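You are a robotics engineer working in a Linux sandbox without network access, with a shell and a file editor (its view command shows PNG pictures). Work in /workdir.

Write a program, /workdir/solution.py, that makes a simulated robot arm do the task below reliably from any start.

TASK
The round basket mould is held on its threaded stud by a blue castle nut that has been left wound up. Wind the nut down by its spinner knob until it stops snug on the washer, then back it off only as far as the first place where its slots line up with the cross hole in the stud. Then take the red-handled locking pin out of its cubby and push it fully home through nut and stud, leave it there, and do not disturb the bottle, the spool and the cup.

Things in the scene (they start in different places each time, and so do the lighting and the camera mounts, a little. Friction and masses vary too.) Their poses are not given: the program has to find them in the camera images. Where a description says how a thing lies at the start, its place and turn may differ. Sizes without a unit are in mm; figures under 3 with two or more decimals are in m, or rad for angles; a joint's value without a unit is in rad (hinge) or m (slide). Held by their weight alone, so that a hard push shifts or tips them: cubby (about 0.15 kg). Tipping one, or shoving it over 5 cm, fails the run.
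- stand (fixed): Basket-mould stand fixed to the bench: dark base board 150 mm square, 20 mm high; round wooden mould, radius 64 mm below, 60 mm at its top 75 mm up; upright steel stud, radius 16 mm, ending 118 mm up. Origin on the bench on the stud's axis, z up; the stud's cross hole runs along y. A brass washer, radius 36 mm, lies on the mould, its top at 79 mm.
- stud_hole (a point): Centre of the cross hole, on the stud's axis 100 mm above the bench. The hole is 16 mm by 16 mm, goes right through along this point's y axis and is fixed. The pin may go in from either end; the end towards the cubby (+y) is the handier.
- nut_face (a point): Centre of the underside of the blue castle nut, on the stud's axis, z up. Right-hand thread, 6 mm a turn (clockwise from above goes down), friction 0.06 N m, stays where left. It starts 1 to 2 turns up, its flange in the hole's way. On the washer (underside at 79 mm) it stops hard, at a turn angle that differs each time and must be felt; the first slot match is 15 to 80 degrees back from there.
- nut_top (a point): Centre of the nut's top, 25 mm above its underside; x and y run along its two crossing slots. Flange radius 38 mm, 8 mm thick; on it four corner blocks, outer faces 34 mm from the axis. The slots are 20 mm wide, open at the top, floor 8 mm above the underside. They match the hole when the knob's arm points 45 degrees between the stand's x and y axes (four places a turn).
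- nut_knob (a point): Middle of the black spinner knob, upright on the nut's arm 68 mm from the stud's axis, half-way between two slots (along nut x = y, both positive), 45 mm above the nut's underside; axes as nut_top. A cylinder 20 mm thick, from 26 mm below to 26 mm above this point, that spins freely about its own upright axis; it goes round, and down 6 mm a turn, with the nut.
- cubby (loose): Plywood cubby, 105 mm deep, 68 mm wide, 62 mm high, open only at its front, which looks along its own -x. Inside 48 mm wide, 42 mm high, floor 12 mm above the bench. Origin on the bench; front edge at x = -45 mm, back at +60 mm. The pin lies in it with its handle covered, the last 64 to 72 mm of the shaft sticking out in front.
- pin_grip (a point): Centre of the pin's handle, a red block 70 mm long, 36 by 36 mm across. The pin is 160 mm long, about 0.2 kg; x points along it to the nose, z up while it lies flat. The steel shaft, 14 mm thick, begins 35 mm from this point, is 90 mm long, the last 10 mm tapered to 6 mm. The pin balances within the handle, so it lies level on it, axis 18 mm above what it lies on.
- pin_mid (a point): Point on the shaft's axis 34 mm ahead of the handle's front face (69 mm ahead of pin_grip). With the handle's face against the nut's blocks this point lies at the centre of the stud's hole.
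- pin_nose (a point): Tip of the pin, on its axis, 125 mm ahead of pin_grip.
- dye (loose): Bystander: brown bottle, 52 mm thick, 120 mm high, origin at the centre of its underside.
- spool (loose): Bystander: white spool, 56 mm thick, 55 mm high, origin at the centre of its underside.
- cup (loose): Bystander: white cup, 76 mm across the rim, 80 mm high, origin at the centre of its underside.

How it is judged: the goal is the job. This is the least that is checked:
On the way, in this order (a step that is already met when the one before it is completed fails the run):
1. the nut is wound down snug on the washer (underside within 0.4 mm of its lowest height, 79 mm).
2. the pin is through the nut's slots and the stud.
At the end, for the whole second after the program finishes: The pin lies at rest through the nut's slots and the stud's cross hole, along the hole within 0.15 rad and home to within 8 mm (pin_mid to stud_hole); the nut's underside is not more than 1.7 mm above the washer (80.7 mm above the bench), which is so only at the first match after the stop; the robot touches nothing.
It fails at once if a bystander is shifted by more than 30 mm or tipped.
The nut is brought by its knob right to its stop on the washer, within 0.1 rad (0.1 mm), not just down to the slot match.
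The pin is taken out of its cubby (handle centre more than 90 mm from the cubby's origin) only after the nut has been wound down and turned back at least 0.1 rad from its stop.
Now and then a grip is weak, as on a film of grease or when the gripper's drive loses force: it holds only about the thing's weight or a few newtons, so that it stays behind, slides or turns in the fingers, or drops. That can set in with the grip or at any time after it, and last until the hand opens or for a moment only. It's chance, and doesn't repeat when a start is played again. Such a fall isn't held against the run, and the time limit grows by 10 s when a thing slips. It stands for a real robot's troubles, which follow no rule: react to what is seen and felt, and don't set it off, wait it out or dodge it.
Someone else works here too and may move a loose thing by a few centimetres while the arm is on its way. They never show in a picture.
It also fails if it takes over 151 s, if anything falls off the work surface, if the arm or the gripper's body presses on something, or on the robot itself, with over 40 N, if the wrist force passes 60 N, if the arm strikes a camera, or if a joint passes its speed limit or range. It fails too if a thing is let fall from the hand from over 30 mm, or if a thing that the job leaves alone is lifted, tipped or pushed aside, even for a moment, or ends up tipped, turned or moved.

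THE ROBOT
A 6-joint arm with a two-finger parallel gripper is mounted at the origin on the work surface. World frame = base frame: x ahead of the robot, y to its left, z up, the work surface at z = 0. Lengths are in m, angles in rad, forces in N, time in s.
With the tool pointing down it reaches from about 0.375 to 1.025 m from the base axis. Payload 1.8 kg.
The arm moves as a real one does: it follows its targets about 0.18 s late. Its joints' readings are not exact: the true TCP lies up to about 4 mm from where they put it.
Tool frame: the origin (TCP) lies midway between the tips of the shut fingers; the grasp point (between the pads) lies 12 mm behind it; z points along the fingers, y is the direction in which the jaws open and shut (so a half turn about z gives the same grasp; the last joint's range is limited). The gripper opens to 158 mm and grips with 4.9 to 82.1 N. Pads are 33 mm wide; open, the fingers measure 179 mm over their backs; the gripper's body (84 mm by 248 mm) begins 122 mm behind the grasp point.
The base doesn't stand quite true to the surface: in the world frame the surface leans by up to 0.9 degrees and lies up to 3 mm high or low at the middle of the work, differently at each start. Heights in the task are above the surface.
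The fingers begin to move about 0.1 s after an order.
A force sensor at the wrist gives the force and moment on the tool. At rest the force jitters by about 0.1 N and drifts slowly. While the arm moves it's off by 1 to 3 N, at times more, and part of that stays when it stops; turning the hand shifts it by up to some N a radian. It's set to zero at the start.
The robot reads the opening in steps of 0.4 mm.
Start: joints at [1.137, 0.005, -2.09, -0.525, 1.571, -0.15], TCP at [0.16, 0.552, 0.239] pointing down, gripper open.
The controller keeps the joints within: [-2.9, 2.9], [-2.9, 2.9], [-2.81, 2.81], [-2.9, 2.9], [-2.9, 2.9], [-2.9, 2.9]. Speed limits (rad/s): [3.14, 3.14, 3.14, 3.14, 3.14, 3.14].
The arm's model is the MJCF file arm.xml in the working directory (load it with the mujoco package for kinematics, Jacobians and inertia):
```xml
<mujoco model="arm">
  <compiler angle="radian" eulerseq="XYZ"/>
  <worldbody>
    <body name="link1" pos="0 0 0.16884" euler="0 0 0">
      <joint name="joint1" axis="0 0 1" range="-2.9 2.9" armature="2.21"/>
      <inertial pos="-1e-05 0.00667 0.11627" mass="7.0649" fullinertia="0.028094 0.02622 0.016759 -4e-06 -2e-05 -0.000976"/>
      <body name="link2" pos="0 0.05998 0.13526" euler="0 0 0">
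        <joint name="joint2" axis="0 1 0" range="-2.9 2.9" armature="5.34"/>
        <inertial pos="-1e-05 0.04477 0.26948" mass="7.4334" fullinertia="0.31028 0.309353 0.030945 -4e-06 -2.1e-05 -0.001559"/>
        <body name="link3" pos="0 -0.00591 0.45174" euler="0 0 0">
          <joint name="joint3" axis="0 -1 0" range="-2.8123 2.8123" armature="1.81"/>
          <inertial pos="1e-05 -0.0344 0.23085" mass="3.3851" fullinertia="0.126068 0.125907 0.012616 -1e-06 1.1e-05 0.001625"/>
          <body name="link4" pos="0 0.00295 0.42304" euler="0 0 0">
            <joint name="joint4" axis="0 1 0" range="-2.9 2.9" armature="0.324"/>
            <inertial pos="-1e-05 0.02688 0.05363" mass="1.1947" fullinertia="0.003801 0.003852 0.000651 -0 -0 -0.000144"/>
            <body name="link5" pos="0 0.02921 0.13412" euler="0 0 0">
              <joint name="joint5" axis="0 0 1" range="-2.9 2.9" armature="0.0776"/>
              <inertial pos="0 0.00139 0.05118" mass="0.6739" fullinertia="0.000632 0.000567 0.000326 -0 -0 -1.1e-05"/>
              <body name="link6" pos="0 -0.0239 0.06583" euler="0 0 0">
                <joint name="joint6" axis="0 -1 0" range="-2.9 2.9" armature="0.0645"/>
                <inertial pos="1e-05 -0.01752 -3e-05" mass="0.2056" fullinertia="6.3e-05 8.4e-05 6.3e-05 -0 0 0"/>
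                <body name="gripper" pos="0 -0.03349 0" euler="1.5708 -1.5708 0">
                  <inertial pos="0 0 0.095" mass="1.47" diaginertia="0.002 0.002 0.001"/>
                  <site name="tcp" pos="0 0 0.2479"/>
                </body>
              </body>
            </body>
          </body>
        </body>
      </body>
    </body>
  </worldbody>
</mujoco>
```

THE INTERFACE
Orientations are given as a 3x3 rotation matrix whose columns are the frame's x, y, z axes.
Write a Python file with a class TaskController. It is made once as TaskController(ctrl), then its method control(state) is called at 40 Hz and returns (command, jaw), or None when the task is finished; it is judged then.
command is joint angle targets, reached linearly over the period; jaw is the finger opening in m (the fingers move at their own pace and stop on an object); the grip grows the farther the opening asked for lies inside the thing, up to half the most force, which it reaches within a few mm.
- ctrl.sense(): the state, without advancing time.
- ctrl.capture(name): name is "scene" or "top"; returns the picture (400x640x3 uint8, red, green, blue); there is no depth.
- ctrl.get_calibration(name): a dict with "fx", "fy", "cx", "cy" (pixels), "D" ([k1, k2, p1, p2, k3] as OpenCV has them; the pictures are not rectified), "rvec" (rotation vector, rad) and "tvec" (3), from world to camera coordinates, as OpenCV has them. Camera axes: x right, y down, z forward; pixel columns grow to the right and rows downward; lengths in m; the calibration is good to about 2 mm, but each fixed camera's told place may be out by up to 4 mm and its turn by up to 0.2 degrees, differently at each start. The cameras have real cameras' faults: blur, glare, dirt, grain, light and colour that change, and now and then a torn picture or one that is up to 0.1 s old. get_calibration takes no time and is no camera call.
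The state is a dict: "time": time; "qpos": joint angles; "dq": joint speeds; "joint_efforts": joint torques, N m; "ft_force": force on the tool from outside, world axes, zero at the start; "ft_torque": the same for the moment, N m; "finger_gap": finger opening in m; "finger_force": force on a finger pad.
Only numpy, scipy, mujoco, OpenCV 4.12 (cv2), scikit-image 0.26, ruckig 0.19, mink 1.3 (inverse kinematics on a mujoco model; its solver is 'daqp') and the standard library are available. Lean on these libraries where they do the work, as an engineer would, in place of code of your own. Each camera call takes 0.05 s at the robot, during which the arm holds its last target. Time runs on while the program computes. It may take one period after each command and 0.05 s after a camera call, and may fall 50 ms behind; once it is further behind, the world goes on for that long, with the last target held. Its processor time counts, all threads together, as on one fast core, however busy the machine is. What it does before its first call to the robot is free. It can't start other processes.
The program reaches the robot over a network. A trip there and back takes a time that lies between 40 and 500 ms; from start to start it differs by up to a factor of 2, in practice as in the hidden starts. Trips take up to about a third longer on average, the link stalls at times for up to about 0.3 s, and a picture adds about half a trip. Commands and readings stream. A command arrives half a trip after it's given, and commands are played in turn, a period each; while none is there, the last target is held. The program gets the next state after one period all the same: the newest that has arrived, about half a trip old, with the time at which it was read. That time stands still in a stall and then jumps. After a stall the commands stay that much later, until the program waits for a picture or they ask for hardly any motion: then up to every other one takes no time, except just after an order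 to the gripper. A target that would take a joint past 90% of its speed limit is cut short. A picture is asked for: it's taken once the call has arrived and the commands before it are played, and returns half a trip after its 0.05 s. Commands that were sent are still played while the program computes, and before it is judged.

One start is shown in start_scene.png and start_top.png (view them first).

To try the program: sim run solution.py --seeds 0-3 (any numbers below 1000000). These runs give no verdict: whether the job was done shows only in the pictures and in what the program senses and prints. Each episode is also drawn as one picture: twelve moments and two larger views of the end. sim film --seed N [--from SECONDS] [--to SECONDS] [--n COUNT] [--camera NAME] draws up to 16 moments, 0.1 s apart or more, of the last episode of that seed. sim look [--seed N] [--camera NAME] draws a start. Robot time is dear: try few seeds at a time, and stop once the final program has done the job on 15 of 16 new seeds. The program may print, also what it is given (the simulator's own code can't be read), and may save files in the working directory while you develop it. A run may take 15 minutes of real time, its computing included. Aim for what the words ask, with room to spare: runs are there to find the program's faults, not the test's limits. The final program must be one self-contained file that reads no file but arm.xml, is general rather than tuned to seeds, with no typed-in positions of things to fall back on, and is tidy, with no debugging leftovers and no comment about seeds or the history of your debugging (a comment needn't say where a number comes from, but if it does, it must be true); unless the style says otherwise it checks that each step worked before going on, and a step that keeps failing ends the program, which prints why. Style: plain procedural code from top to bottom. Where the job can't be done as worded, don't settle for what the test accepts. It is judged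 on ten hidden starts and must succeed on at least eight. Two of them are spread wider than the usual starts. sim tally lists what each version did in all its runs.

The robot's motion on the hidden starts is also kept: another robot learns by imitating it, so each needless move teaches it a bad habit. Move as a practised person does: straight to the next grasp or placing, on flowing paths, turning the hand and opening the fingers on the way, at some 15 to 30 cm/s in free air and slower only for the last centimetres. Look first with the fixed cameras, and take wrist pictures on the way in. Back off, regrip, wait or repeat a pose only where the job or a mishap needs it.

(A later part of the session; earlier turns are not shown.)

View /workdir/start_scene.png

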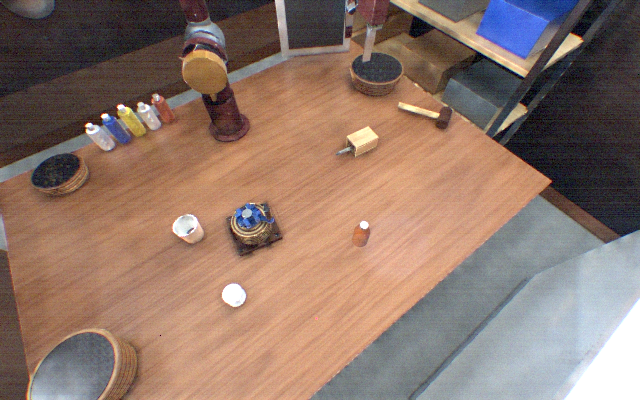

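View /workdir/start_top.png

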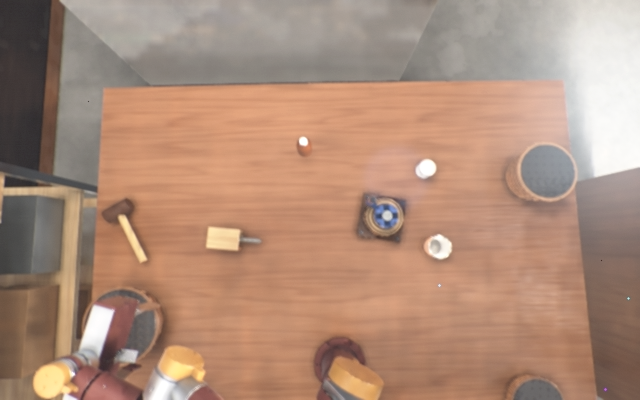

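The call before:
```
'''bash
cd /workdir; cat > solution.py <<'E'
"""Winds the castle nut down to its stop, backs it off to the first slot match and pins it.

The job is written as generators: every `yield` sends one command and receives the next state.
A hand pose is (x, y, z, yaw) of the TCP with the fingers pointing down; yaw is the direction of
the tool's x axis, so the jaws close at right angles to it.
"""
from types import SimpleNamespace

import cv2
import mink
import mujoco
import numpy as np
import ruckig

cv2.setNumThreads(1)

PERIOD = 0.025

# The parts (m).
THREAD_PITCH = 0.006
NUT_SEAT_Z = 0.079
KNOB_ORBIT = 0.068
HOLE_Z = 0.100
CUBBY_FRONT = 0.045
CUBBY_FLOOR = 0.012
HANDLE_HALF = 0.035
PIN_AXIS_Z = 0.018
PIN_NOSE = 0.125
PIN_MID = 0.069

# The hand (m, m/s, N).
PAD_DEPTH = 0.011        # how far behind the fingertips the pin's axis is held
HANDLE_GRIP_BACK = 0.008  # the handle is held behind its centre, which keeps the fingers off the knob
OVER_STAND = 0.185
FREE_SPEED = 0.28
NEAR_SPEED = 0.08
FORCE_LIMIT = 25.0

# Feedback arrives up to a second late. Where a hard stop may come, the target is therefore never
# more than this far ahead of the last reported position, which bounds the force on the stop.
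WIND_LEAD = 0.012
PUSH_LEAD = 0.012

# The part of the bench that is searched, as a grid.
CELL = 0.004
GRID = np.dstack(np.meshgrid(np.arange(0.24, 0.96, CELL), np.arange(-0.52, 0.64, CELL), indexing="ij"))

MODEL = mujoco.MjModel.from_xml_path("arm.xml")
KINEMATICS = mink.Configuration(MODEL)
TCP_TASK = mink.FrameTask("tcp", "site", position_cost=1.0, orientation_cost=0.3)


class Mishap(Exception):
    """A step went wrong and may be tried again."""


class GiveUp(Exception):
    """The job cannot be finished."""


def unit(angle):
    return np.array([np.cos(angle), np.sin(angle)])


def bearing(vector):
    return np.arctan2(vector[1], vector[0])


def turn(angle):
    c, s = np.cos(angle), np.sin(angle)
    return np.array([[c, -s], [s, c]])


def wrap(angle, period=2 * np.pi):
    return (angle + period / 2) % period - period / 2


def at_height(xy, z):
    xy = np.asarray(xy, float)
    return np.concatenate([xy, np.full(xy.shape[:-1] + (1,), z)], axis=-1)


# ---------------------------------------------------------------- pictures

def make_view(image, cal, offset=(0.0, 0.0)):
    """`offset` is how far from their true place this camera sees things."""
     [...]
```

    detail = band_pass(view.image[window].astype(np.float32), 0.6) * clear[..., None]
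    return SimpleNamespace(view=view, corner=low, size=clear.shape, owner=rows * clear.shape[1] + cols, blur=1.2,
                           clear=clear.reshape(-1, 1), weight=clear.reshape(-1, 1), detail=detail.reshape(-1, 3))


def misfit(patch, shape_of, pose):
    """What is left of the patch's detail once the shape is drawn over it in the best-fitting colours."""
    shape = shape_of(pose, patch.view.eye)
    pixels = project(patch.view, np.vstack([points for _, points in shape])) - patch.corner
    pixels = np.round(((pixels + 0.5) * SUBPIXELS - 0.5) * 16).astype(np.int32)
    canvas, groups, start = np.zeros(patch.owner.shape, np.uint8), {}, 0
    for name, points in shape:
        outline = cv2.convexHull(pixels[start:start + len(points)])
        cv2.fillConvexPoly(canvas, outline, groups.setdefault(name, len(groups) + 1), cv2.LINE_8, 4)
        start += len(points)
    n = len(groups) + 1
    cover = np.bincount((patch.owner * n + canvas).ravel(), minlength=len(patch.detail) * n)
    cover = cover.astype(np.float32).reshape(*patch.size, n) / SUBPIXELS ** 2
    layers = band_pass(cover, patch.blur).reshape(-1, n)[:, 1:] * patch.clear
    weighted = layers * patch.weight ** 2
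    colours = np.linalg.solve(weighted.T @ layers + 0.02 * np.eye(n - 1, dtype=np.float32), weighted.T @ patch.detail)
    return patch.detail - layers @ colours


def explained(patch, shape_of, pose):
    """Share of the patch's detail that the shape accounts for."""
    return 1 - (np.sum(misfit(patch, shape_of, pose) ** 2) + 1) / (np.sum(patch.detail ** 2) + 1)


def best_guess(views, shape_of, guesses):
    patches = [cut_patch(view, [part for g in guesses for part in shape_of(g, view.eye)]) for view in views]
    return max(guesses, key=lambda g: sum(explained(patch, shape_of, g) for patch in patches))


def fit_shape(views, shape_of, guess, step, slack, tie=0.01):
    """Robust Gauss-Newton fit of a pose to the views. `step` moves the picture by about a pixel and
    `slack` is how far the guess may be out (0: held). As the calibrations are not exact, each view has
    its own x and y, expected to lie within `tie` of the others.
    Returns the pose, each view's x and y, and the share of each view's detail that is explained."""
    guess, step, slack = np.array(guess), np.array(step), np.array(slack)
    patches = [cut_patch(view, shape_of(guess, view.eye)) for view in views]
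    own = 2 * len(views)
    index = [np.r_[2 * k, 2 * k + 1, own + np.arange(len(guess) - 2)] for k in range(len(views))]
    free = np.flatnonzero(slack)
    stiffness = (step / np.where(slack, slack, step)) ** 2
    prior = np.diag(np.r_[np.tile(stiffness[:2], len(views)), stiffness[2:]])
    prior[:own, :own] += np.kron(np.eye(len(views)) - 1 / len(views), np.eye(2)) * (step[0] / tie) ** 2
    x = np.zeros(len(prior))
    for done in range(8):
        normal, slope = prior.copy(), prior @ x
        for patch, mine in zip(patches, index):
            pose = guess + x[mine] * step
            left = misfit(patch, shape_of, pose)
            noise = left.T @ left / (patch.clear.sum() + 1) + 0.3 * np.eye(3)
            whiten = np.linalg.cholesky(np.linalg.inv(noise))
            change = [misfit(patch, shape_of, pose + d) - misfit(patch, shape_of, pose - d) for d in 0.4 * np.diag(step)[free]]
            patch.weight = patch.clear / np.sqrt(1 + np.sum((left @ whiten) ** 2, 1, keepdims=True) / 9).astype(np.float32)
            jacobian = np.array([(c @ whiten * patch.weight).ravel() / 0.8 for c in change])
            normal[np.ix_(mine[free], mine[free])] += 0.1 * jacobian @ jacobian.T
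            slope[mine[free]] += 0.1 * jacobian @ (left @ whiten * patch.weight).ravel()
            if done == 1:
                patch.blur = max((0.8, 1.05, 1.35), key=lambda b: explained(SimpleNamespace(**{**vars(patch), "blur": b}), shape_of, pose))
        move = np.clip(-1.3 * np.linalg.solve(normal, slope), -1.5, 1.5)
        x += move
        if done > 1 and np.abs(move).max() < 0.08:
            break
    poses = np.array([guess + x[mine] * step for mine in index])
    return poses.mean(0), poses[:, :2], np.array([explained(patch, shape_of, p) for patch, p in zip(patches, poses)])


# ---------------------------------------------------------------- finding the things

STAND_STEP = [0.003, 0.003, 0.04, 0.05, 0.004]


def find_stand(views):
    """The board is square; its side that lies nearest to the robot's y axis is taken for the hole's direction."""
    blue = [plan[..., 2] - plan[..., 0] for plan in (plan_view(view, 0.100) for view in views)]
    xy = best_cell(agree([spots(b, 0.035) for b in blue]))
    crank = max(np.radians(np.arange(0, 360, 5)),
                key=lambda a: sum(sample(b, xy + np.outer([0.052, 0.060, 0.068], unit(a))).sum() for b in blue))
    xy = xy - 0.002 * unit(crank)
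    guesses = [np.r_[xy, yaw, crank, NUT_SEAT_Z + 1.5 * THREAD_PITCH] for yaw in np.radians(np.arange(-40, 41, 10))]
    return fit_shape(views, stand_shape, best_guess(views, stand_shape, guesses), STAND_STEP, [0.05, 0.05, 1, 1, 0.01])


def find_knob(views, stand, spread):
    """Direction of the knob's arm, searched within `spread` of where it was last."""
    guesses = [stand + [0, 0, 0, a, 0] for a in np.arange(-spread, spread + 0.01, 0.1)]
    pose, _, share = fit_shape(views, stand_shape, best_guess(views, stand_shape, guesses), STAND_STEP, [0.003, 0.003, 0, 1, 0])
    if share.max() < 0.25:
        raise Mishap("the nut is not to be seen")
    return pose[3]


def find_cubby(views, allowed, facings):
    roofs = [plan_view(view, 0.062) for view in views]
    shafts = [plan_view(view, CUBBY_FLOOR + PIN_AXIS_Z) for view in views]
    pale = sum(c / c.std() for c in (np.maximum(3 * plan[..., 1] - 2 * plan[..., 0], 0) for plan in roofs))
    grey = sum(c / c.std() for c in (plan[..., 2] - plan[..., 0] for plan in shafts))
    scores = [allowed * bars(pale, facing, -0.060, CUBBY_FRONT, 0.034, 0.016) ** 2 * bars(grey, facing, 0.055, 0.112, 0.008, 0.010)
              for facing in facings]
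    best = np.argmax([score.max() for score in scores])
    guess = np.r_[best_cell(scores[best]), facings[best], CUBBY_FRONT + 0.068, 0, 0]
    shifts = [np.r_[turn(guess[2]) @ [a, b], 0, 0, 0, 0] for a in (-0.008, 0, 0.008) for b in (-0.006, 0, 0.006)]
    return fit_cubby(views, best_guess(views, cubby_shape, [guess + shift for shift in shifts]))


def fit_cubby(views, guess):
    pose, _, share = fit_shape(views, cubby_shape, guess, [0.003, 0.003, 0.05, 0.003, 0.003, 0.08], [0.05, 0.05, 1, 0.003, 0.003, 0.02])
    return pose, share.max()


def fit_pin(views, guess):
    """With one view the pin is taken to lie as high and as level as guessed."""
    slack = [0.05, 0.05, 0.02, 1, 0.3] if len(views) > 1 else [0.05, 0.05, 0, 1, 0]
    pose, _, share = fit_shape(views, pin_shape, guess, [0.003, 0.003, 0.004, 0.04, 0.06], slack, tie=0.001)
    return pose, share.max()


def find_pin(views, allowed):
    """The pin by its red handle, wherever it lies; None if no handle shows."""
    heights = np.arange(0.030, 0.125, 0.015)
    red = [[spots(np.maximum(plan[..., 0] - plan[..., 1], 0), 0.022) * allowed for plan in (plan_view(view, z) for view in views)]
           for z in heights]
    joint = [np.min(pair, axis=0) + 0.2 * np.max(pair, axis=0) for pair in red]
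    level = np.argmax([score.max() * (1 - z) for score, z in zip(joint, heights)])
    if joint[level].max() < 0.04:
        return None
    centre = at_height(best_cell(joint[level]), max(heights[level] - 0.012, PIN_AXIS_Z))
    guess = best_guess(views, pin_shape, [np.r_[centre, heading, 0] for heading in np.radians(np.arange(0, 360, 10))])
    guess = best_guess(views, pin_shape, [guess + np.r_[d * pin_axis(guess), 0, rise] for d in (-0.012, 0, 0.012) for rise in (-0.3, 0, 0.3)])
    return fit_pin(views, guess)[0]


def find_bystanders(views, allowed):
    """(place, radius, height) of the cup, the spool and the bottle, found by their white tops."""
    low = agree([spots(plan_view(view, 0.062)[..., 2], 0.032) for view in views])
    high = agree([spots(plan_view(view, 0.120)[..., 2], 0.014) for view in views])
    found = []
    for score, radius, height in ((low, 0.040, 0.080), (low, 0.040, 0.080), (high, 0.026, 0.120)):
        found.append((best_cell(score * allowed), radius, height))
        allowed = allowed & (distance_from(found[-1][0]) > 0.065)
    return found


def survey(arm):
    """Finds everything on the bench, and how far apart the two cameras see it."""
    for _ in range(3):
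        views = look(arm, "top", "scene")
        stand, seen_at, share = find_stand(views)
        if share.min() < 0.3 or np.linalg.norm(seen_at[0] - seen_at[1]) > 0.025:
            continue
        cubby, share = find_cubby(views, distance_from(stand[:2]) > 0.15, np.radians(np.arange(0, 360, 12)))
        if share < 0.4:
            continue
        arm.camera_offset = dict(zip(("top", "scene"), seen_at - stand[:2]))
        elsewhere = (distance_from(stand[:2]) > 0.085) & (distance_from(cubby[:2]) > 0.075)
        elsewhere &= distance_from(cubby[:2] + 0.085 * unit(cubby[2])) > 0.040
        return SimpleNamespace(stand=stand, cubby=cubby, bystanders=find_bystanders(views, elsewhere))
    raise GiveUp("the stand and the cubby were not both found in the pictures")


# ---------------------------------------------------------------- room for the pin and the hand

def box_distance(points, xy, yaw, half_size):
    outside = np.abs((points - xy) @ turn(yaw)) - half_size
    return np.linalg.norm(np.maximum(outside, 0), axis=-1) + np.minimum(outside.max(-1), 0)


def room(scene, handle_xy, heading, grip_ahead, height, with_cubby=True):
    """Least clearance of a level pin, and of the hand that holds it `grip_ahead` of the handle's centre,
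    for arrays of places and headings. `height` is that of the pin's axis."""
    def spread(local):
        along, across = np.array(local).T
        c, s = np.cos(heading)[..., None], np.sin(heading)[..., None]
        return handle_xy[..., None, :] + np.stack([along * c - across * s, along * s + across * c], axis=-1)

    pin = spread([(x, y) for x in (-0.035, 0, 0.035) for y in (-0.018, 0.018)]
                 + [(x, y) for x in (0.060, 0.090, 0.125) for y in (-0.007, 0.007)])
    fingers = spread([(grip_ahead + x, y) for x in (-0.017, 0.017) for y in (-0.034, 0.034)])
    both = np.concatenate([pin, fingers], axis=-2)
    centre, yaw, crank = scene.stand[:2], scene.stand[2], scene.stand[3]
    gaps = [np.linalg.norm(both - xy, axis=-1) - radius for xy, radius, top in scene.bystanders if top > height - 0.025]
    if height < HOLE_Z:
        body = spread([(grip_ahead + x, y) for x in (-0.042, 0.042) for y in np.linspace(-0.124, 0.124, 13)])
        gaps.append(np.linalg.norm(both - centre, axis=-1) - 0.064)
        gaps.append(box_distance(fingers if height > 0.030 else both, centre, yaw, 0.075))
        gaps.append(np.linalg.norm(body - centre - KNOB_ORBIT * unit(crank), axis=-1) - 0.012)
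        if with_cubby:
            middle = scene.cubby[:2] - 0.0075 * unit(scene.cubby[2])
            gaps.append(box_distance(both, middle, scene.cubby[2], [0.0525, 0.034]))
    return np.min([gap.min(-1) for gap in gaps] + [np.ones(np.shape(heading))], axis=0)


def choose_side(scene):
    """Direction from the stud to the end of the hole that the pin goes in by: +y, unless something is in the way."""
    sides = scene.stand[2] + np.array([np.pi / 2, -np.pi / 2])
    reach = np.linspace(PIN_MID, PIN_NOSE + 0.060, 8)
    rooms = [room(scene, scene.stand[:2] + np.outer(reach, unit(side)), np.full(8, side + np.pi), -HANDLE_GRIP_BACK, HOLE_Z).min()
             for side in sides]
    return sides[0] if rooms[0] > min(0.012, rooms[1]) else sides[1]


def choose_rest(scene, from_xy, from_heading, grip_ahead, slide):
    """Where to lay the pin down: (handle's place, heading, cost). Close in front of the hole is best, as the
    bench there tells the hole's height. With `slide` the way there is low and has to be free too."""
    side = scene.stand[2] + np.pi / 2
    ideal = scene.stand[:2] + (PIN_NOSE + 0.095) * unit(side)
    x, y, skew = (a.ravel() for a in np.meshgrid(np.arange(-0.12, 0.13, 0.02), np.arange(-0.20, 0.21, 0.02), np.arange(-1.2, 1.3, 0.2)))
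    xy, heading = ideal + np.c_[x, y] @ turn(side).T, side + np.pi + skew
    swing = wrap(heading - from_heading)
    cost = np.hypot(x, y) + 0.08 * np.abs(skew) + 0.6 * np.linalg.norm(xy - from_xy, axis=1) + 0.05 * np.abs(swing)
    free = np.minimum(room(scene, xy, heading, grip_ahead, PIN_AXIS_Z), room(scene, xy, heading, -HANDLE_GRIP_BACK, PIN_AXIS_Z))
    cost += 50 * np.maximum(0.012 - free, 0) + (np.linalg.norm(xy, axis=1) < 0.40)
    best = np.argsort(cost)[:150]
    xy, heading, swing, cost = xy[best], heading[best], swing[best], cost[best]
    if slide:
        start, end = from_xy + grip_ahead * unit(from_heading), xy + grip_ahead * unit(heading).T
        for u in (0.15, 0.3, 0.5, 0.7, 0.85):
            along = from_heading + u * swing
            free = room(scene, start + u * (end - start) - grip_ahead * unit(along).T, along, grip_ahead, CUBBY_FLOOR + PIN_AXIS_Z)
            cost += 30 * np.maximum(0.008 - free, 0)
    k = np.argmin(cost)
    return xy[k], from_heading + swing[k], cost[k]


def plan_draw(scene, pin, grip_ahead):
    """The pin's way out of the cubby as (handle's places, headings), and its resting place. Where the stand
    is too near for a straight pull, the nose swings aside as the handle's end comes out."""
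    facing = scene.cubby[2]
    end = pin[:2] - HANDLE_HALF * unit(pin[3])
    depth = max(CUBBY_FRONT - (end - scene.cubby[:2]) @ unit(facing), 0)
    plans = []
    for swing in (0, -0.2, 0.2, -0.4, 0.4, -0.6, 0.6):
        pulled = np.linspace(0, depth + 0.014 + 0.018 * abs(swing), 24)
        heading = pin[3] + swing * np.clip((pulled - depth + 0.050) / (pulled[-1] - depth + 0.050), 0, 1) ** 2
        xy = end + np.outer(pulled, unit(facing)) + HANDLE_HALF * unit(heading).T
        free = room(scene, xy, heading, grip_ahead, CUBBY_FLOOR + PIN_AXIS_Z + 0.001, with_cubby=False).min()
        rest = choose_rest(scene, xy[-1], heading[-1], grip_ahead, slide=True)
        plans.append((rest[2] + 0.2 * abs(swing) + 100 * max(0.010 - free, 0), xy, heading, rest))
        if plans[0][0] < 0.25:
            break
    return min(plans, key=lambda plan: plan[0])[1:]


# ---------------------------------------------------------------- moving the arm

def hand_rotation(yaw):
    c, s = np.cos(yaw), np.sin(yaw)
    return np.array([[c, s, 0], [s, -c, 0], [0, 0, -1.0]])


def hand_pose(q):
    KINEMATICS.update(q)
    tcp = KINEMATICS.data.site("tcp")
    return np.r_[tcp.xpos, bearing(tcp.xmat[[0, 3]])]


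def hand_yaw(arm, direction, xy):
    """Of the two yaws that give the same grasp, the nearer one that keeps the last joint well in range."""
    nearest = arm.pose[3] + wrap(direction - arm.pose[3], np.pi)
    twist = nearest - bearing(xy)
    return nearest if abs(twist) < 2.3 else nearest - np.sign(twist) * np.pi


def send(arm, pose):
    """One control period: commands the pose and takes in the next state."""
    arm.pose = np.array(pose, float)
    KINEMATICS.update(arm.q)
    TCP_TASK.set_target(mink.SE3.from_rotation_and_translation(mink.SO3.from_matrix(hand_rotation(pose[3])), arm.pose[:3]))
    for _ in range(2):
        KINEMATICS.integrate_inplace(mink.solve_ik(KINEMATICS, [TCP_TASK], 1.0, "daqp", damping=1e-6, limits=[]), 1.0)
    arm.q = np.clip(KINEMATICS.q, MODEL.jnt_range[:, 0] + 0.03, MODEL.jnt_range[:, 1] - 0.03)
    arm.state = yield arm.q, arm.jaw
    arm.at = hand_pose(arm.state["qpos"])
    arm.force += 0.5 * (arm.state["ft_force"] - arm.force)


def watch(arm, force_limit=FORCE_LIMIT):
    """Raises a Mishap on a knock or when what is held slips."""
    if np.linalg.norm(arm.force) > force_limit:
        raise Mishap("the hand met something")
    if arm.held and (abs(arm.state["finger_gap"] - arm.held) > 0.003 or arm.state["finger_force"] < 8):
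        raise Mishap("the grip slipped")


def profile(length, speed):
    """Shares of a smooth move of this length, one for each period."""
    if length < 1e-5:
        return np.ones(1)
    move, trajectory = ruckig.InputParameter(1), ruckig.Trajectory(1)
    move.target_position, move.max_velocity, move.max_acceleration, move.max_jerk = [length], [speed], [0.8], [6.0]
    ruckig.Ruckig(1).calculate(move, trajectory)
    times = np.arange(1, int(trajectory.duration / PERIOD) + 2) * PERIOD
    return np.array([trajectory.at_time(min(t, trajectory.duration))[0][0] for t in times]) / length


def route(start, legs):
    """Poses along legs of (pose, speed, blend). A leg sets in when the one before has `blend` left to go."""
    steps, begin, here = np.zeros((2000, 4)), 0, np.array(start)
    for pose, speed, blend in legs:
        change = pose - here
        length = max(np.linalg.norm(change[:3]), 0.18 * abs(change[3]))
        shares = profile(length, speed)
        steps[begin:begin + len(shares)] += np.outer(np.diff(shares, prepend=0), change)
        begin, here = begin + np.argmax((1 - shares) * length <= blend + 1e-9), np.array(pose)
    return start + np.cumsum(steps[:np.flatnonzero(np.r_[1, steps[1:].any(1)])[-1] + 1], axis=0)


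def follow(arm, poses, force_limit=FORCE_LIMIT):
    for pose in poses:
        yield from send(arm, pose)
        watch(arm, force_limit)


def travel(arm, *legs):
    yield from follow(arm, route(arm.pose, legs))


def hold(arm, seconds):
    for _ in range(round(seconds / PERIOD)):
        yield from send(arm, arm.pose)


def raised(pose, z):
    return np.r_[pose[:2], z, pose[3]]


def across(arm, goal, z, blend):
    """Legs that take the hand to above the goal at height z, bending round the robot's base if need be."""
    legs = [(raised(arm.pose, z), FREE_SPEED, 0.025)] if arm.pose[2] < z - 0.01 else []
    middle = (raised(arm.pose, max(z, arm.pose[2])) + raised(goal, z)) / 2
    radius = np.linalg.norm(middle[:2])
    if radius < 0.39:
        middle[:2] *= 0.41 / radius
        legs.append((middle, FREE_SPEED, 0.055))
    return legs + [(raised(goal, z), FREE_SPEED, blend)]


def down_to(goal):
    return [(raised(goal, goal[2] + 0.020), FREE_SPEED, 0.012), (goal, NEAR_SPEED, 0)]


def grip(arm, width, what):
    """Closes on a thing and waits until the fingers report it."""
    yield from hold(arm, 0.1)
    arm.jaw = width - 0.008
    for _ in range(round(2.5 / PERIOD)):
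        yield from follow(arm, [arm.pose], 35)
        gap = arm.state["finger_gap"]
        if abs(gap - width) < 0.002 and arm.state["finger_force"] > 15:
            arm.held = width
            return
        if gap < width - 0.005:
            break
    raise Mishap(f"no firm grip on the {what}")


def let_go(arm, opening):
    arm.jaw, arm.held = opening, None
    yield from hold(arm, 0.25)


def give_way(arm):
    """After a mishap: takes the target back to where the hand is, if it presses on something."""
    if np.linalg.norm(arm.force) > 10:
        yield from send(arm, np.r_[arm.at[:3] + 0.0001 * arm.force, arm.pose[3]])
    yield from hold(arm, 0.8)


def lead_speed(sent, reported, lead):
    """Speed at which the target stays `lead` ahead of the reported progress, given the progress sent so far."""
    delay = PERIOD * np.count_nonzero(np.array(sent[-80:]) > reported)
    return lead / max(delay, 0.45)


# ---------------------------------------------------------------- the nut

def knob_pose(orbit, angle):
    """Hand pose that holds the knob with its arm at this angle."""
    return np.r_[orbit.centre + KNOB_ORBIT * unit(angle), orbit.z + THREAD_PITCH * angle / (2 * np.pi), orbit.yaw]


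def track_orbit(arm, orbit):
    """Kalman update of the circle that the knob makes the hand follow; returns the knob's angle.
    The knob may creep along the pads, but not across them."""
    radial = arm.at[:2] - orbit.centre
    error = np.linalg.norm(radial) - KNOB_ORBIT
    radial /= np.linalg.norm(radial)
    orbit.doubt += 0.00005 ** 2 * np.outer(unit(orbit.yaw), unit(orbit.yaw))
    gain = orbit.doubt @ radial / (radial @ orbit.doubt @ radial + 0.003 ** 2)
    orbit.centre += gain * error
    orbit.doubt -= np.outer(gain, radial @ orbit.doubt)
    orbit.z += PERIOD * 0.00008 * arm.force[2]
    orbit.angle += wrap(bearing(arm.at[:2] - orbit.centre) - orbit.angle)
    return orbit.angle


def take_knob(arm, scene):
    """Grips the knob with the jaws across the hole, as they will be on the pin."""
    centre, yaw, crank, nut_z = scene.stand[:2], *scene.stand[2:]
    orbit = SimpleNamespace(centre=centre.copy(), doubt=0.005 ** 2 * np.eye(2), angle=crank,
                            yaw=hand_yaw(arm, yaw + np.pi / 2, centre), z=nut_z + 0.040 - THREAD_PITCH * crank / (2 * np.pi))
    goal = knob_pose(orbit, crank)
    arm.jaw = 0.052
    yield from travel(arm, *across(arm, goal, OVER_STAND, 0.02), *down_to(goal))
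    yield from grip(arm, 0.020, "knob")
    return orbit


def wind_down(arm, scene, orbit, safe_angle):
    """Cranks clockwise until the stop is felt; briskly as far as `safe_angle`, before which it cannot come."""
    sent, speed = [-orbit.angle * KNOB_ORBIT], 0.0
    safe = -safe_angle * KNOB_ORBIT
    while True:
        angle = scene.stand[3] = track_orbit(arm, orbit)
        reported = -angle * KNOB_ORBIT
        if arm.force[:2] @ unit(angle + np.pi / 2) > (9 if reported > safe else 20):
            return angle
        watch(arm, 45)
        if angle < safe_angle - 2.6 * np.pi:
            raise GiveUp("the nut has turned further than it can, and no stop was felt")
        feeling = lead_speed(sent, reported, WIND_LEAD)
        wanted = min(0.15, np.sqrt(0.02 ** 2 + 0.4 * (safe - sent[-1]))) if sent[-1] < safe else feeling
        speed += np.clip(wanted - speed, -0.4 * PERIOD, 0.15 * PERIOD)
        sent.append(max(sent[-1], min(sent[-1] + speed * PERIOD, max(reported, safe) + 1.1 * WIND_LEAD)))
        yield from send(arm, knob_pose(orbit, -sent[-1] / KNOB_ORBIT))


def turn_to(arm, scene, orbit, goal):
    """Brings the knob's arm to the goal angle. The last correction goes by the knob's place across
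    the jaws, which a slip along the pads cannot falsify."""
    start = orbit.angle
    for share in profile(abs(goal - start) * KNOB_ORBIT, NEAR_SPEED):
        yield from send(arm, knob_pose(orbit, start + share * (goal - start)))
        watch(arm, 55)
    jaws, trim, still = unit(orbit.yaw + np.pi / 2), 0.0, 0
    for _ in range(round(5 / PERIOD)):
        before = arm.at
        yield from follow(arm, [knob_pose(orbit, goal + trim)], 55)
        error = (knob_pose(orbit, goal) - arm.at)[:2] @ jaws / (KNOB_ORBIT * unit(goal + np.pi / 2) @ jaws)
        scene.stand[3] = orbit.angle = goal - error
        still = still + 1 if np.linalg.norm((arm.at - before)[:2]) < 0.0001 else 0
        if abs(error) < 0.02 and still > 2:
            return
        if still > 6 and abs(error) < 0.15:
            trim += PERIOD * error
    raise Mishap("the nut did not come to the slot match")


def set_nut(arm, scene):
    """Winds the nut to its stop, unless that has been felt already, and turns it back to the first match."""
    orbit = yield from take_knob(arm, scene)
    if scene.match is None:
        stop = yield from wind_down(arm, scene, orbit, scene.safe_angle)
        if stop > scene.safe_angle + 0.5:
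            raise Mishap("the nut stuck on its way down")
        scene.match = stop + 0.12 + (scene.stand[2] + np.pi / 4 - stop - 0.12) % (np.pi / 2)
        scene.stand[4] = NUT_SEAT_Z + THREAD_PITCH * (scene.match - stop) / (2 * np.pi)
        # The circle gives the stud's place across the jaws better than the cameras do.
        jaws = unit(orbit.yaw + np.pi / 2)
        correction = jaws * (jaws @ (orbit.centre - scene.stand[:2]))
        scene.stand[:2] += correction
        scene.cubby[:2] += correction
        scene.bystanders = [(xy + correction, radius, top) for xy, radius, top in scene.bystanders]
        arm.camera_offset = {name: offset - correction for name, offset in arm.camera_offset.items()}
    yield from turn_to(arm, scene, orbit, scene.match)
    yield from let_go(arm, 0.044)


def pin_in_cubby(cubby):
    heading = cubby[2] + cubby[5]
    return np.r_[cubby[:2] + turn(cubby[2]) @ cubby[3:5] - PIN_NOSE * unit(heading), CUBBY_FLOOR + PIN_AXIS_Z, heading, 0]


def shaft_grasp(arm, scene, pin):
    """Hand pose on the bare shaft, near the cubby's front, and how far ahead of the handle's centre that is."""
    front = CUBBY_FRONT - (pin[:2] - scene.cubby[:2]) @ unit(scene.cubby[2])
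    ahead = max(front + 0.028, HANDLE_HALF + 0.024)
    point = pin[:3] + ahead * pin_axis(pin)
    return np.r_[point[:2], max(point[2] - PAD_DEPTH, 0.006), hand_yaw(arm, pin[3], point[:2])], ahead


def do_nut(arm, scene):
    """Ends with the hand over the pin's shaft, where a picture shows whether the slots match. Returns that picture."""
    scene.safe_angle, scene.match = scene.stand[3] - 2 * np.pi + 0.1, None
    for _ in range(5):
        try:
            yield from set_nut(arm, scene)
            goal, _ = shaft_grasp(arm, scene, pin_in_cubby(scene.cubby))
            yield from travel(arm, *across(arm, goal, OVER_STAND - 0.010, 0.05), (raised(goal, 0.135), FREE_SPEED, 0))
            views = look(arm, "scene")
            scene.stand[3] = find_knob(views, scene.stand, 0.3)
            if abs(scene.stand[3] - scene.match) < 0.09:
                return views
            print("The slots are not in line; turning the nut again.")
        except Mishap as mishap:
            print(f"At the nut: {mishap}; trying again.")
            yield from give_way(arm)
            yield from let_go(arm, 0.052)
            yield from follow(arm, route(arm.pose, [(raised(arm.pose, OVER_STAND + 0.030), FREE_SPEED, 0)]), np.inf)
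            scene.stand[3] = find_knob(look(arm, "scene"), scene.stand, 1.0)
    raise GiveUp("the nut could not be wound down and brought to the slot match")


# ---------------------------------------------------------------- the pin

def recheck_cubby(scene, views):
    """The cubby may have been moved since it was last seen."""
    cubby, share = find_cubby(views, distance_from(scene.cubby[:2]) < 0.08, scene.cubby[2] + np.radians(np.arange(-24, 25, 12)))
    if share < 0.35:
        raise Mishap("the cubby is not where it was")
    scene.cubby = cubby


def handle_grasp(arm, pin):
    point = pin[:3] - HANDLE_GRIP_BACK * pin_axis(pin)
    return np.r_[point[:2], max(point[2], PIN_AXIS_Z) - PAD_DEPTH + 0.003, hand_yaw(arm, pin[3], point[:2])]


def draw_pin(arm, scene, pin):
    """Draws the pin out by its shaft, lays it on the bench and moves over to the handle. Returns the pin as seen there."""
    goal, ahead = shaft_grasp(arm, scene, pin)
    places, headings, (rest, rest_heading, _) = plan_draw(scene, pin, ahead)
    arm.jaw = 0.044
    yield from travel(arm, *across(arm, goal, min(arm.pose[2], OVER_STAND), 0.03), *down_to(goal))
    yield from grip(arm, 0.014, "shaft")
    twist = goal[3] - pin[3]
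    way = np.c_[places + ahead * unit(headings).T, np.zeros(len(places)), headings + twist]
    way[:, 2] = goal[2] + 0.002
    way[0] = goal
    laid = np.r_[rest + ahead * unit(rest_heading), goal[2] - (pin[2] + ahead * np.sin(pin[4]) - PIN_AXIS_Z) + 0.001, rest_heading + twist]
    way = np.vstack([way, raised(laid, way[-1, 2])])
    run = np.r_[0, np.cumsum(np.hypot(np.linalg.norm(np.diff(way[:, :3], axis=0), axis=1), 0.12 * np.diff(way[:, 3])) + 1e-9)]
    poses = np.array([np.interp(profile(run[-1], 0.15) * run[-1], run, column) for column in way.T]).T
    poses = np.vstack([np.tile(poses[0], (4, 1)), poses, np.tile(poses[-1], (4, 1))])
    yield from follow(arm, cv2.blur(poses, (1, 7), borderType=cv2.BORDER_REPLICATE)[:-4])
    yield from travel(arm, (laid, NEAR_SPEED, 0))
    yield from hold(arm, 0.1)
    yield from let_go(arm, 0.060)
    expected = np.r_[rest, PIN_AXIS_Z, rest_heading, 0]
    over = np.r_[handle_grasp(arm, expected)[:2], 0.060, laid[3]]
    yield from travel(arm, (raised(laid, 0.060), FREE_SPEED, 0.03), (over, FREE_SPEED, 0))
    views = look(arm, "scene")
    guesses = [expected + np.r_[d * unit(rest_heading), 0, 0, 0] for d in np.arange(-0.040, 0.011, 0.005)]
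    pin, share = fit_pin(views, best_guess(views, pin_shape, guesses))
    if share < 0.3 or abs(pin[3] - rest_heading) > 0.2 or pin_state(scene, pin) != "flat":
        raise Mishap("the pin does not lie where it was put")
    return pin


def pin_state(scene, pin):
    """One of "covered", "in hole", "flat" and "askew"."""
    end = pin[:2] - HANDLE_HALF * pin_axis(pin)[:2]
    depth, beside = (end - scene.cubby[:2]) @ turn(scene.cubby[2])
    if -0.060 < depth < CUBBY_FRONT + 0.003 and abs(beside) < 0.030 and pin[2] < 0.060:
        return "covered"
    ahead, beside = (scene.stand[:2] - pin[:2]) @ turn(pin[3])
    if pin[2] > 0.080 and 0 < ahead < PIN_NOSE and abs(beside) < 0.010 and abs(wrap(pin[3] - scene.side - np.pi)) < 0.2:
        return "in hole"
    return "flat" if pin[2] < PIN_AXIS_Z + 0.008 and abs(pin[4]) < 0.09 else "askew"


def take_handle(arm, pin):
    goal = handle_grasp(arm, pin)
    arm.jaw = 0.060 if pin[2] < 0.080 else 0.050
    yield from travel(arm, *across(arm, goal, min(arm.pose[2], OVER_STAND), 0.02), *down_to(goal))
    yield from grip(arm, 0.036, "handle")
    arm.pin_twist = goal[3] - pin[3]


def hole_pose(arm, scene, nose_out, z):
    """Hand pose with the pin in line with the hole and its nose `nose_out` from the stud's axis."""
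    xy = scene.stand[:2] + (nose_out + PIN_NOSE + HANDLE_GRIP_BACK) * unit(scene.side)
    return np.r_[xy, z, bearing(xy) + wrap(scene.side + np.pi + arm.pin_twist - bearing(xy))]


def carry_to_hole(arm, scene, pin, lift_trim):
    """Lifts the pin by the hole's height above the bench that it lay on, and brings its nose before the slot."""
    goal = hole_pose(arm, scene, 0.050, arm.at[2] + HOLE_Z - PIN_AXIS_Z + lift_trim)
    u = np.linspace(0, 1, 12)
    heading = pin[3] + u * (goal[3] - arm.pose[3])
    places = arm.pose[:2] + np.outer(u, goal[:2] - arm.pose[:2]) + HANDLE_GRIP_BACK * unit(heading).T
    noses = (places + PIN_NOSE * unit(heading).T - scene.stand[:2]) @ turn(scene.side)
    knob = KNOB_ORBIT * unit(scene.stand[3] - scene.side)
    direct = noses[:, 0].min() > 0.045 and np.linalg.norm(noses - knob, axis=1).min() > 0.030
    if direct and room(scene, places, heading, -HANDLE_GRIP_BACK, HOLE_Z).min() > 0.012:
        yield from travel(arm, (raised(arm.pose, goal[2]), FREE_SPEED, 0.025), (goal, 0.2, 0))
    else:
        yield from travel(arm, *across(arm, goal, OVER_STAND, 0.01), *down_to(goal))


def push_home(arm, scene):
    """Pushes the pin along the hole, giving way sideways and in height, until the handle meets the nut."""
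    line = hole_pose(arm, scene, 0, arm.pose[2])
    inward, sideways = -unit(scene.side), unit(scene.side + np.pi / 2)
    home = PIN_NOSE - PIN_MID
    sent, speed, drift, zero = [(arm.pose - line)[:2] @ inward], 0.0, np.zeros(2), None
    while True:
        depth = (arm.at - line)[:2] @ inward
        off_line = np.array([(arm.at - line)[:2] @ sideways, arm.at[2] - line[2]])
        on_line = np.abs(off_line).max() < 0.004 and depth > sent[0] - 0.003
        if on_line and (zero is None or depth < -0.040):
            zero = arm.force.copy() if zero is None else zero + 0.2 * (arm.force - zero)
        force = arm.force - (arm.force if zero is None else zero)
        if -force[:2] @ inward > (10 if depth > home - 0.005 else 18):
            break
        watch(arm, 45)
        if depth > home + 0.010 or len(sent) * PERIOD > 20:
            raise Mishap("the handle was not felt to meet the nut")
        load = np.array([force[:2] @ sideways, force[2]])
        drift += PERIOD * np.array([0.0003, 0.0001]) * (load - np.clip(load, -2.5, 2.5))
        if on_line and depth < -0.020 and np.abs(load).max() < 2.5:
            drift -= PERIOD * 0.6 * off_line
        limit = min(depth + 1.6 * PUSH_LEAD, home + 0.008) if 0 < depth < home - 0.004 else depth + PUSH_LEAD
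        limit = max(limit, -0.030)
        speed += np.clip(lead_speed(sent, depth, limit - depth) - speed, -0.3 * PERIOD, 0.15 * PERIOD)
        sent.append(max(sent[-1], min(sent[-1] + speed * PERIOD, limit + 0.001)))
        yield from send(arm, line + np.r_[sent[-1] * inward + drift[0] * sideways, drift[1], 0])
    yield from send(arm, arm.pose + np.r_[(depth - 0.002 - sent[-1]) * inward, 0, 0])
    return home - depth


def insert_pin(arm, scene):
    """Pushes the pin home; if the nose misses the hole, tries a little higher and a little lower."""
    z = arm.pose[2]
    for retry in (0.004, -0.004, None):
        short = yield from push_home(arm, scene)
        if short < 0.012:
            return
        if retry is None or short > 0.085:
            raise Mishap("the pin does not go into the hole")
        print("The nose missed the hole; trying at another height.")
        yield from follow(arm, route(arm.pose, [(hole_pose(arm, scene, 0.028, z + retry), NEAR_SPEED, 0)]), 55)
        yield from hold(arm, 0.5)


def leave_pin(arm, scene):
    """Lets go, rises, and returns how far from home the pin is seen."""
    yield from hold(arm, 0.2)
    yield from let_go(arm, 0.050)
    clear = raised(arm.pose, OVER_STAND)
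    yield from follow(arm, route(arm.pose, [(clear, FREE_SPEED, 0.03), (clear + np.r_[0.02 * unit(scene.side), 0.02, 0], FREE_SPEED, 0)]), 55)
    views = look(arm, "scene")
    guess = best_guess(views, pinned_shape, [np.r_[scene.stand, scene.side, short] for short in np.arange(0, 0.05, 0.005)])
    pose, _, share = fit_shape(views, pinned_shape, guess, STAND_STEP + [0.04, 0.003], [0.003, 0.003, 0, 0.1, 0, 0.05, 0.05])
    patch = cut_patch(views[0], pinned_shape(pose, views[0].eye))
    if share[0] < explained(patch, stand_shape, pose[:5]) + 0.03:
        raise Mishap("the pin is not seen in the hole")
    return pose[6]


def lay_down(arm, scene):
    """Lays the pin, held by its handle, on a free place. Should the nose hang down, backing away while
    lowering lets the bench level it."""
    heading = arm.pose[3] - arm.pin_twist
    xy, rest_heading, _ = choose_rest(scene, arm.pose[:2], heading, -HANDLE_GRIP_BACK, slide=False)
    goal = np.r_[xy - HANDLE_GRIP_BACK * unit(rest_heading), PIN_AXIS_Z - PAD_DEPTH + 0.008, rest_heading + arm.pin_twist]
    goal[3] = bearing(goal) + wrap(goal[3] - bearing(goal))
    arm.held = None
    yield from travel(arm, *across(arm, goal, max(arm.pose[2], OVER_STAND), 0.01))
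    try:
        yield from follow(arm, route(arm.pose, [(raised(goal, 0.125), FREE_SPEED, 0.01), (goal, 0.03, 0)]), 18)
        yield from hold(arm, 0.3)
    except Mishap:
        yield from give_way(arm)
    yield from let_go(arm, 0.060)


def recover(arm, scene):
    """Puts down what is still held, moves out of the cameras' way and finds the pin."""
    yield from give_way(arm)
    if abs(arm.state["finger_gap"] - 0.036) < 0.003 and arm.jaw < 0.036 and arm.at[2] > 0.030:
        nose_out = (arm.at[:2] - scene.stand[:2]) @ unit(scene.side) - PIN_NOSE - HANDLE_GRIP_BACK
        arm.held = None
        if nose_out < -0.040 and abs(arm.at[2] - HOLE_Z) < 0.025:
            yield from let_go(arm, 0.050)
        else:
            if nose_out < 0.060 and abs(arm.at[2] - HOLE_Z) < 0.025:
                yield from travel(arm, (hole_pose(arm, scene, 0.080, arm.pose[2]), NEAR_SPEED, 0))
            yield from lay_down(arm, scene)
    yield from let_go(arm, max(arm.jaw, 0.050))
    aside = np.r_[0.42 * unit(bearing(scene.stand) - 0.35), 0.26, np.clip(arm.pose[3], -2, 1.5)]
    yield from follow(arm, route(arm.pose, across(arm, aside, aside[2], 0)), 55)
    views = look(arm, "top", "scene")
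    scene.cubby[:3] = fit_cubby(views, scene.cubby)[0][:3]
    allowed = np.min([distance_from(xy) for xy, _, _ in scene.bystanders], axis=0) > 0.045
    pin = find_pin(views, allowed & (np.linalg.norm(GRID, axis=2) > 0.3))
    if pin is None:
        recheck_cubby(scene, views)
        pin = pin_in_cubby(scene.cubby)
    scene.stand[3] = find_knob(views, scene.stand, 0.4)
    return pin


def do_pin(arm, scene, views):
    scene.side = choose_side(scene)
    pin = None
    for _ in range(6):
        try:
            if views:
                first_views, views = views, None
                recheck_cubby(scene, first_views)
                pin = pin_in_cubby(scene.cubby)
            else:
                pin = yield from recover(arm, scene)
                if abs(scene.stand[3] - scene.match) > 0.12 and pin_state(scene, pin) != "in hole":
                    yield from set_nut(arm, scene)
                    yield from travel(arm, (raised(arm.pose, OVER_STAND), FREE_SPEED, 0))
            if pin_state(scene, pin) == "covered":
                pin = yield from draw_pin(arm, scene, pin)
            yield from take_handle(arm, pin)
            if pin_state(scene, pin) == "askew":
                yield from lay_down(arm, scene)
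                continue
            if pin_state(scene, pin) == "flat":
                yield from carry_to_hole(arm, scene, pin, 0.0)
            yield from insert_pin(arm, scene)
            short = yield from leave_pin(arm, scene)
            if short < 0.005:
                return
            print(f"The pin is {1000 * short:.0f} mm short of home; pushing again.")
        except Mishap as mishap:
            print(f"With the pin: {mishap}; trying again.")
    raise GiveUp("the pin could not be brought home")


# ---------------------------------------------------------------- the job

def job(ctrl, state):
    pose = hand_pose(state["qpos"])
    arm = SimpleNamespace(ctrl=ctrl, state=state, q=np.array(state["qpos"]), pose=pose, at=pose, force=np.zeros(3),
                          jaw=state["finger_gap"], held=None, pin_twist=0.0,
                          camera_offset={"top": np.zeros(2), "scene": np.zeros(2)})
    try:
        scene = survey(arm)
        views = yield from do_nut(arm, scene)
        yield from do_pin(arm, scene, views)
        print("Done: the nut is set and the pin is home.")
    except (GiveUp, Mishap) as reason:
        print(f"Stopped: {reason}.")


class TaskController:
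    def __init__(self, ctrl):
        self.ctrl, self.steps = ctrl, None

    def control(self, state):
        if self.steps is None:
            self.steps = job(self.ctrl, state)
            return next(self.steps, None)
        try:
            return self.steps.send(state)
        except StopIteration:
            return None
E
cat > dev/hook.py <<'E'

# ---- dev logging
import pickle as _pk, time as _tm, os as _os
_LOG=[];_PICS=[];_EV=[];_TAG=['']
np.set_printoptions(precision=4,suppress=True,linewidth=200)
_send=send
def send(arm,pose):
    yield from _send(arm,pose)
    _LOG.append(dict(arm.state,cmd=arm.pose.copy(),qc=arm.q.copy(),jaw=arm.jaw,tcp=arm.at.copy(),tag=_TAG[-1]))
def _t(): return _LOG[-1]['time'] if _LOG else 0
_look=look
def look(arm,*c):
    v=_look(arm,*c); _PICS.append((_t(),c,[dict(vars(x)) for x in v])); return v
def _wrapg(n):
    f=globals()[n]
    def g(*a,**k):
        _TAG.append(n); t=_t(); i=len(_LOG)
        try: r=yield from f(*a,**k)
        finally: _TAG.pop()
        pk=max([np.linalg.norm(l['ft_force']) for l in _LOG[i:]]+[0])
        print('%5.1f-%5.1f %s peak %.0f'%(t,_t(),n,pk), r if isinstance(r,(float,np.ndarray)) else '')
        if n=='wind_down':
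            sc,o=a[1],a[2]; tn=(a[3]+2*np.pi-.1-r)/2/np.pi
            print('   turns %.3f true z %.1f seen z %.1f  centre err'%(tn,79+6*tn,sc.stand[4]*1e3),((o.centre-sc.stand[:2])*1e3).round(1),'backoff deg %.1f'%np.degrees((sc.stand[2]+np.pi/4-r)%(np.pi/2)))
            _EV.append(('z',79+6*tn,o.centre.copy()))
        if n=='set_nut': _EV.append(('set',a[1].stand.copy(),a[1].match)); print('   match',a[1].match,a[1].stand)
        if n=='push_home': print('   end tcp',a[0].at,'F',a[0].force.round(1))
        return r
    globals()[n]=g
for _n in('take_knob','wind_down','turn_to','set_nut','draw_pin','take_handle','carry_to_hole','push_home','leave_pin','lay_down','recover'): _wrapg(_n)
def _wrapf(n):
    f=globals()[n]
    def g(*a,**k):
        t=_tm.process_time(); r=f(*a,**k); _EV.append((n,len(_PICS)-1,r))
        o=(r[0],r[2]) if n=='find_stand' else (r[0][-1],r[1][-1],r[2]) if n=='plan_draw' else (r[0],r[2]) if n=='fit_shape' else r
        if n!='fit_shape' or a[1] is pinned_shape: print('     ',n,o,'cpu %.2f'%(_tm.process_time()-t))
        return r
    globals()[n]=g
for _n in('find_stand','find_cubby','find_knob','fit_pin','find_pin','choose_side','plan_draw','fit_shape'): _wrapf(_n)
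_job=job
def job(ctrl,state):
    try: yield from _job(ctrl,state)
    finally:
        k=int(abs(ctrl.get_calibration('top')['tvec'][0])*1e6)
        _pk.dump(_LOG,open('/workdir/data/new_log.pkl','wb')); _pk.dump((_PICS,_EV),open('/workdir/data/new_pics.pkl','wb'))
E
cat > dev/go.sh <<'E'
cd /workdir; cat solution.py dev/hook.py $EXTRA > dev/x.py
for s in "$@"; do sim run dev/x.py --seeds $s | grep -v '^1 run'; mv data/new_log.pkl data/log$s.pkl; mv data/new_pics.pkl data/pics$s.pkl; done
E
cat > dev/tv.py <<'E'
import sys,pickle,time; sys.path.insert(0,'.')
from solution import *
np.set_printoptions(precision=4,suppress=True,linewidth=200)
for s in range(12):
    d=pickle.load(open(f'data/s{s}.pkl','rb'))
    for i in range(2):
        V=[make_view(d['img'][n][i],d['cal'][n]) for n in('top','scene')]
        t=time.process_time(); p,sl,sh=find_stand(V); t1=time.process_time()
        c,ch=find_cubby(V,distance_from(p[:2])>.15,np.radians(np.arange(0,360,12))); t2=time.process_time()
        print(s,p[:2],np.degrees(p[2:4]).round(1),p[4].round(4),((sl[0]-sl[1])*1e3).round(1),sh.round(2),'|',c,ch.round(2),'%.2f %.2f'%(t1-t,t2-t1))
    e=(distance_from(p[:2]) > 0.085) & (distance_from(c[:2]) > 0.075)&(distance_from(c[:2] + 0.085 * unit(c[2])) > 0.040)
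    sc=SimpleNamespace(stand=p,cubby=c,bystanders=find_bystanders(V,e)); p[3]=p[2]+np.pi/4
    t=time.process_time(); xy,h,rest=plan_draw(sc,pin_in_cubby(c),.085)
    print('     side',np.degrees(choose_side(sc)).round(),'swing',(h[-1]-h[0]).round(2),'exit',xy[-1],'rest',rest[0],'rel',(rest[0]-p[:2])@turn(p[2]),np.degrees(wrap(rest[1]-p[2]+np.pi/2)).round(),rest[2].round(2),'%.2f'%(time.process_time()-t))
E
python dev/tv.py
```

```text
0 [ 0.6642 -0.0403] [-19.6  94.5] 0.0887 [0.2 0. ] [0.56 0.55] | [ 0.5808  0.3154  4.7862  0.1153 -0.0004  0.0037] 0.9 0.38 0.34
0 [ 0.6641 -0.0403] [-19.4  94.6] 0.0881 [ 0.6 -0.1] [0.56 0.54] | [ 0.5809  0.3157  4.7875  0.115  -0.0008 -0.0028] 0.9 0.39 0.35
     side -109.0 swing 0.0 exit [0.5875 0.2219] rest [0.6996 0.1805] rel [-0.04  0.22] 0.0 0.13 0.04
1 [ 0.452  -0.0658] [ 18.1 115.9] 0.0859 [-5.1  4. ] [0.76 0.62] | [ 0.543   0.3818  4.8828  0.1108 -0.0008 -0.0245] 0.77 0.36 0.30
1 [ 0.4519 -0.0658] [ 18.1 116. ] 0.0856 [-5.1  4. ] [0.76 0.62] | [ 0.5431  0.3818  4.8838  0.1111 -0.0009 -0.0255] 0.77 0.21 0.33
     side 108.0 swing 0.0 exit [0.5614 0.2896] rest [0.3837 0.1433] rel [0.   0.22] 0.0 0.15 0.05
2 [ 0.525  -0.0461] [-16.4 360.8] 0.0875 [ 3.9 -0.4] [0.5  0.54] | [0.5412 0.3664 4.9296 0.1106 0.0027 0.0193] 0.74 0.22 0.31
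2 [ 0.5251 -0.0461] [-16.  360.8] 0.0878 [ 3.9 -0.3] [0.52 0.57] | [0.5411 0.3664 4.9363 0.1116 0.0016 0.0058] 0.72 0.22 0.31
     side 74.0 swing 0.0 exit [0.5628 0.275 ] rest [0.5858 0.1654] rel [0.   0.22] 0.0 0.09 0.04
3 [ 0.5839 -0.0951] [  3.6 131. ] 0.0898 [-2.7 -1.2] [0.77 0.62] | [ 0.4215  0.3597  4.5776  0.1117 -0.0008 -0.0043] 0.79 0.21 0.34
3 [ 0.584  -0.0952] [  3.2 131.1] 0.0899 [-2.7 -1.3] [0.77 0.63] | [ 0.4215  0.3598  4.5833  0.1123 -0.0013 -0.0066] 0.8 0.17 0.31
     side 93.0 swing 0.0 exit [0.4089 0.2667] rest [0.5716 0.1245] rel [0.   0.22] 0.0 0.14 0.04
4 [ 0.6576 -0.1921] [-16.8 142.9] 0.0908 [1.6 1. ] [0.74 0.6 ] | [ 0.5243  0.2975  4.6941  0.1108 -0.0016  0.008 ] 0.88 0.27 0.28
4 [ 0.6577 -0.1921] [-16.8 143. ] 0.0909 [1.6 0.9] [0.75 0.6 ] | [ 0.5242  0.2975  4.6933  0.1109 -0.0015  0.0085] 0.88 0.31 0.30
     side 73.0 swing 0.0 exit [0.5199 0.2036] rest [0.6829 0.03  ] rel [-0.04  0.22] 0.0 0.2 0.06
5 [ 0.491  -0.0454] [ -8.8 316.9] 0.0873 [-2.9  3.4] [0.7  0.49] | [ 0.5698  0.2813  4.6571  0.111  -0.0035 -0.028 ] 0.81 0.21 0.26
5 [ 0.4906 -0.0452] [ -8.6 316.9] 0.0858 [-2.1  2.9] [0.71 0.52] | [ 0.5698  0.2812  4.6585  0.1109 -0.0035 -0.0268] 0.81 0.25 0.30
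     side 81.0 swing 0.0 exit [0.5646 0.1874] rest [0.5236 0.1723] rel [0.   0.22] 0.0 0.03 0.04
6 [ 0.5095 -0.0423] [ -4.7 119.1] 0.088 [2.8 0.6] [0.69 0.56] | [ 0.4727  0.3204  4.7955  0.1108 -0.0046 -0.0002] 0.72 0.21 0.31
6 [ 0.5096 -0.0423] [ -4.6 119. ] 0.0881 [3.  0.6] [0.7  0.56] | [ 0.4729  0.3203  4.7905  0.1104 -0.0041  0.0039] 0.72 0.22 0.29
     side 85.0 swing 0.0 exit [0.4756 0.2262] rest [0.5273 0.1769] rel [0.   0.22] 0.0 0.05 0.04
7 [ 0.484  -0.0061] [-11.2 165.5] 0.0871 [ 0.8 -2.2] [0.75 0.53] | [0.4196 0.3015 4.4506 0.113  0.003  0.0135] 0.8 0.32 0.28
7 [ 0.484  -0.0062] [-11.2 165.4] 0.0873 [ 0.7 -2.1] [0.75 0.52] | [0.4196 0.3015 4.4484 0.1133 0.0032 0.0141] 0.8 0.22 0.29
     side 79.0 swing 0.0 exit [0.3965 0.2104] rest [0.4208 0.1898] rel [-0.1   0.18] -11.0 0.15 0.04
8 [ 0.4863 -0.0425] [11.7  6.8] 0.0846 [-6.  -0.1] [0.76 0.55] | [ 0.5292  0.3352  4.6775  0.1156 -0.0043 -0.013 ] 0.81 0.39 0.36
8 [ 0.4863 -0.0425] [11.6  6.8] 0.0846 [-5.9 -0.1] [0.76 0.55] | [ 0.5292  0.3349  4.6758  0.115  -0.0041 -0.0128] 0.82 0.42 0.44
     side 102.0 swing 0.0 exit [0.5233 0.2411] rest [0.4421 0.173 ] rel [0.   0.22] 0.0 0.08 0.06
9 [ 0.5007 -0.0272] [10.9 15.8] 0.0855 [5.6 1.6] [0.6  0.54] | [ 0.6036  0.2663  3.8828  0.1117 -0.0035 -0.0021] 0.67 0.38 0.46
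9 [ 0.5007 -0.0273] [11.  15.9] 0.0862 [5.5 1.6] [0.61 0.54] | [ 0.6037  0.2664  3.8834  0.1107 -0.0036 -0.0033] 0.67 0.37 0.46
     side 101.0 swing 0.4 exit [0.5382 0.1922] rest [0.4589 0.1887] rel [0.   0.22] 0.0 0.08 0.37
10 [ 0.6673 -0.158 ] [-14.   78.2] 0.0884 [-5.8  0.8] [0.69 0.55] | [ 0.4774  0.2989  4.9047  0.1125 -0.0045 -0.0132] 0.86 0.34 0.45
10 [ 0.6673 -0.158 ] [-14.   78.3] 0.0884 [-5.9  0.7] [0.7  0.56] | [ 0.4776  0.2988  4.9066  0.1127 -0.0049 -0.0207] 0.86 0.40 0.45
     side 76.0 swing 0.0 exit [0.4934 0.2061] rest [0.7205 0.0555] rel [0.   0.22] 0.0 0.18 0.06
11 [ 0.5194 -0.0238] [-18.9 156.4] 0.089 [-4.6  5.4] [0.79 0.55] | [0.5215 0.2451 4.7835 0.1155 0.0021 0.0024] 0.81 0.41 0.42
11 [ 0.5194 -0.0237] [-18.8 156.5] 0.0896 [-4.8  5.4] [0.64 0.62] | [ 0.5228  0.2453  4.7841  0.1158  0.0007 -0.0044] 0.72 0.36 0.46
     side 71.0 swing 0.4 exit [0.5447 0.1482] rest [0.6534 0.1842] rel [0.06 0.24] 11.0 0.19 0.42
```

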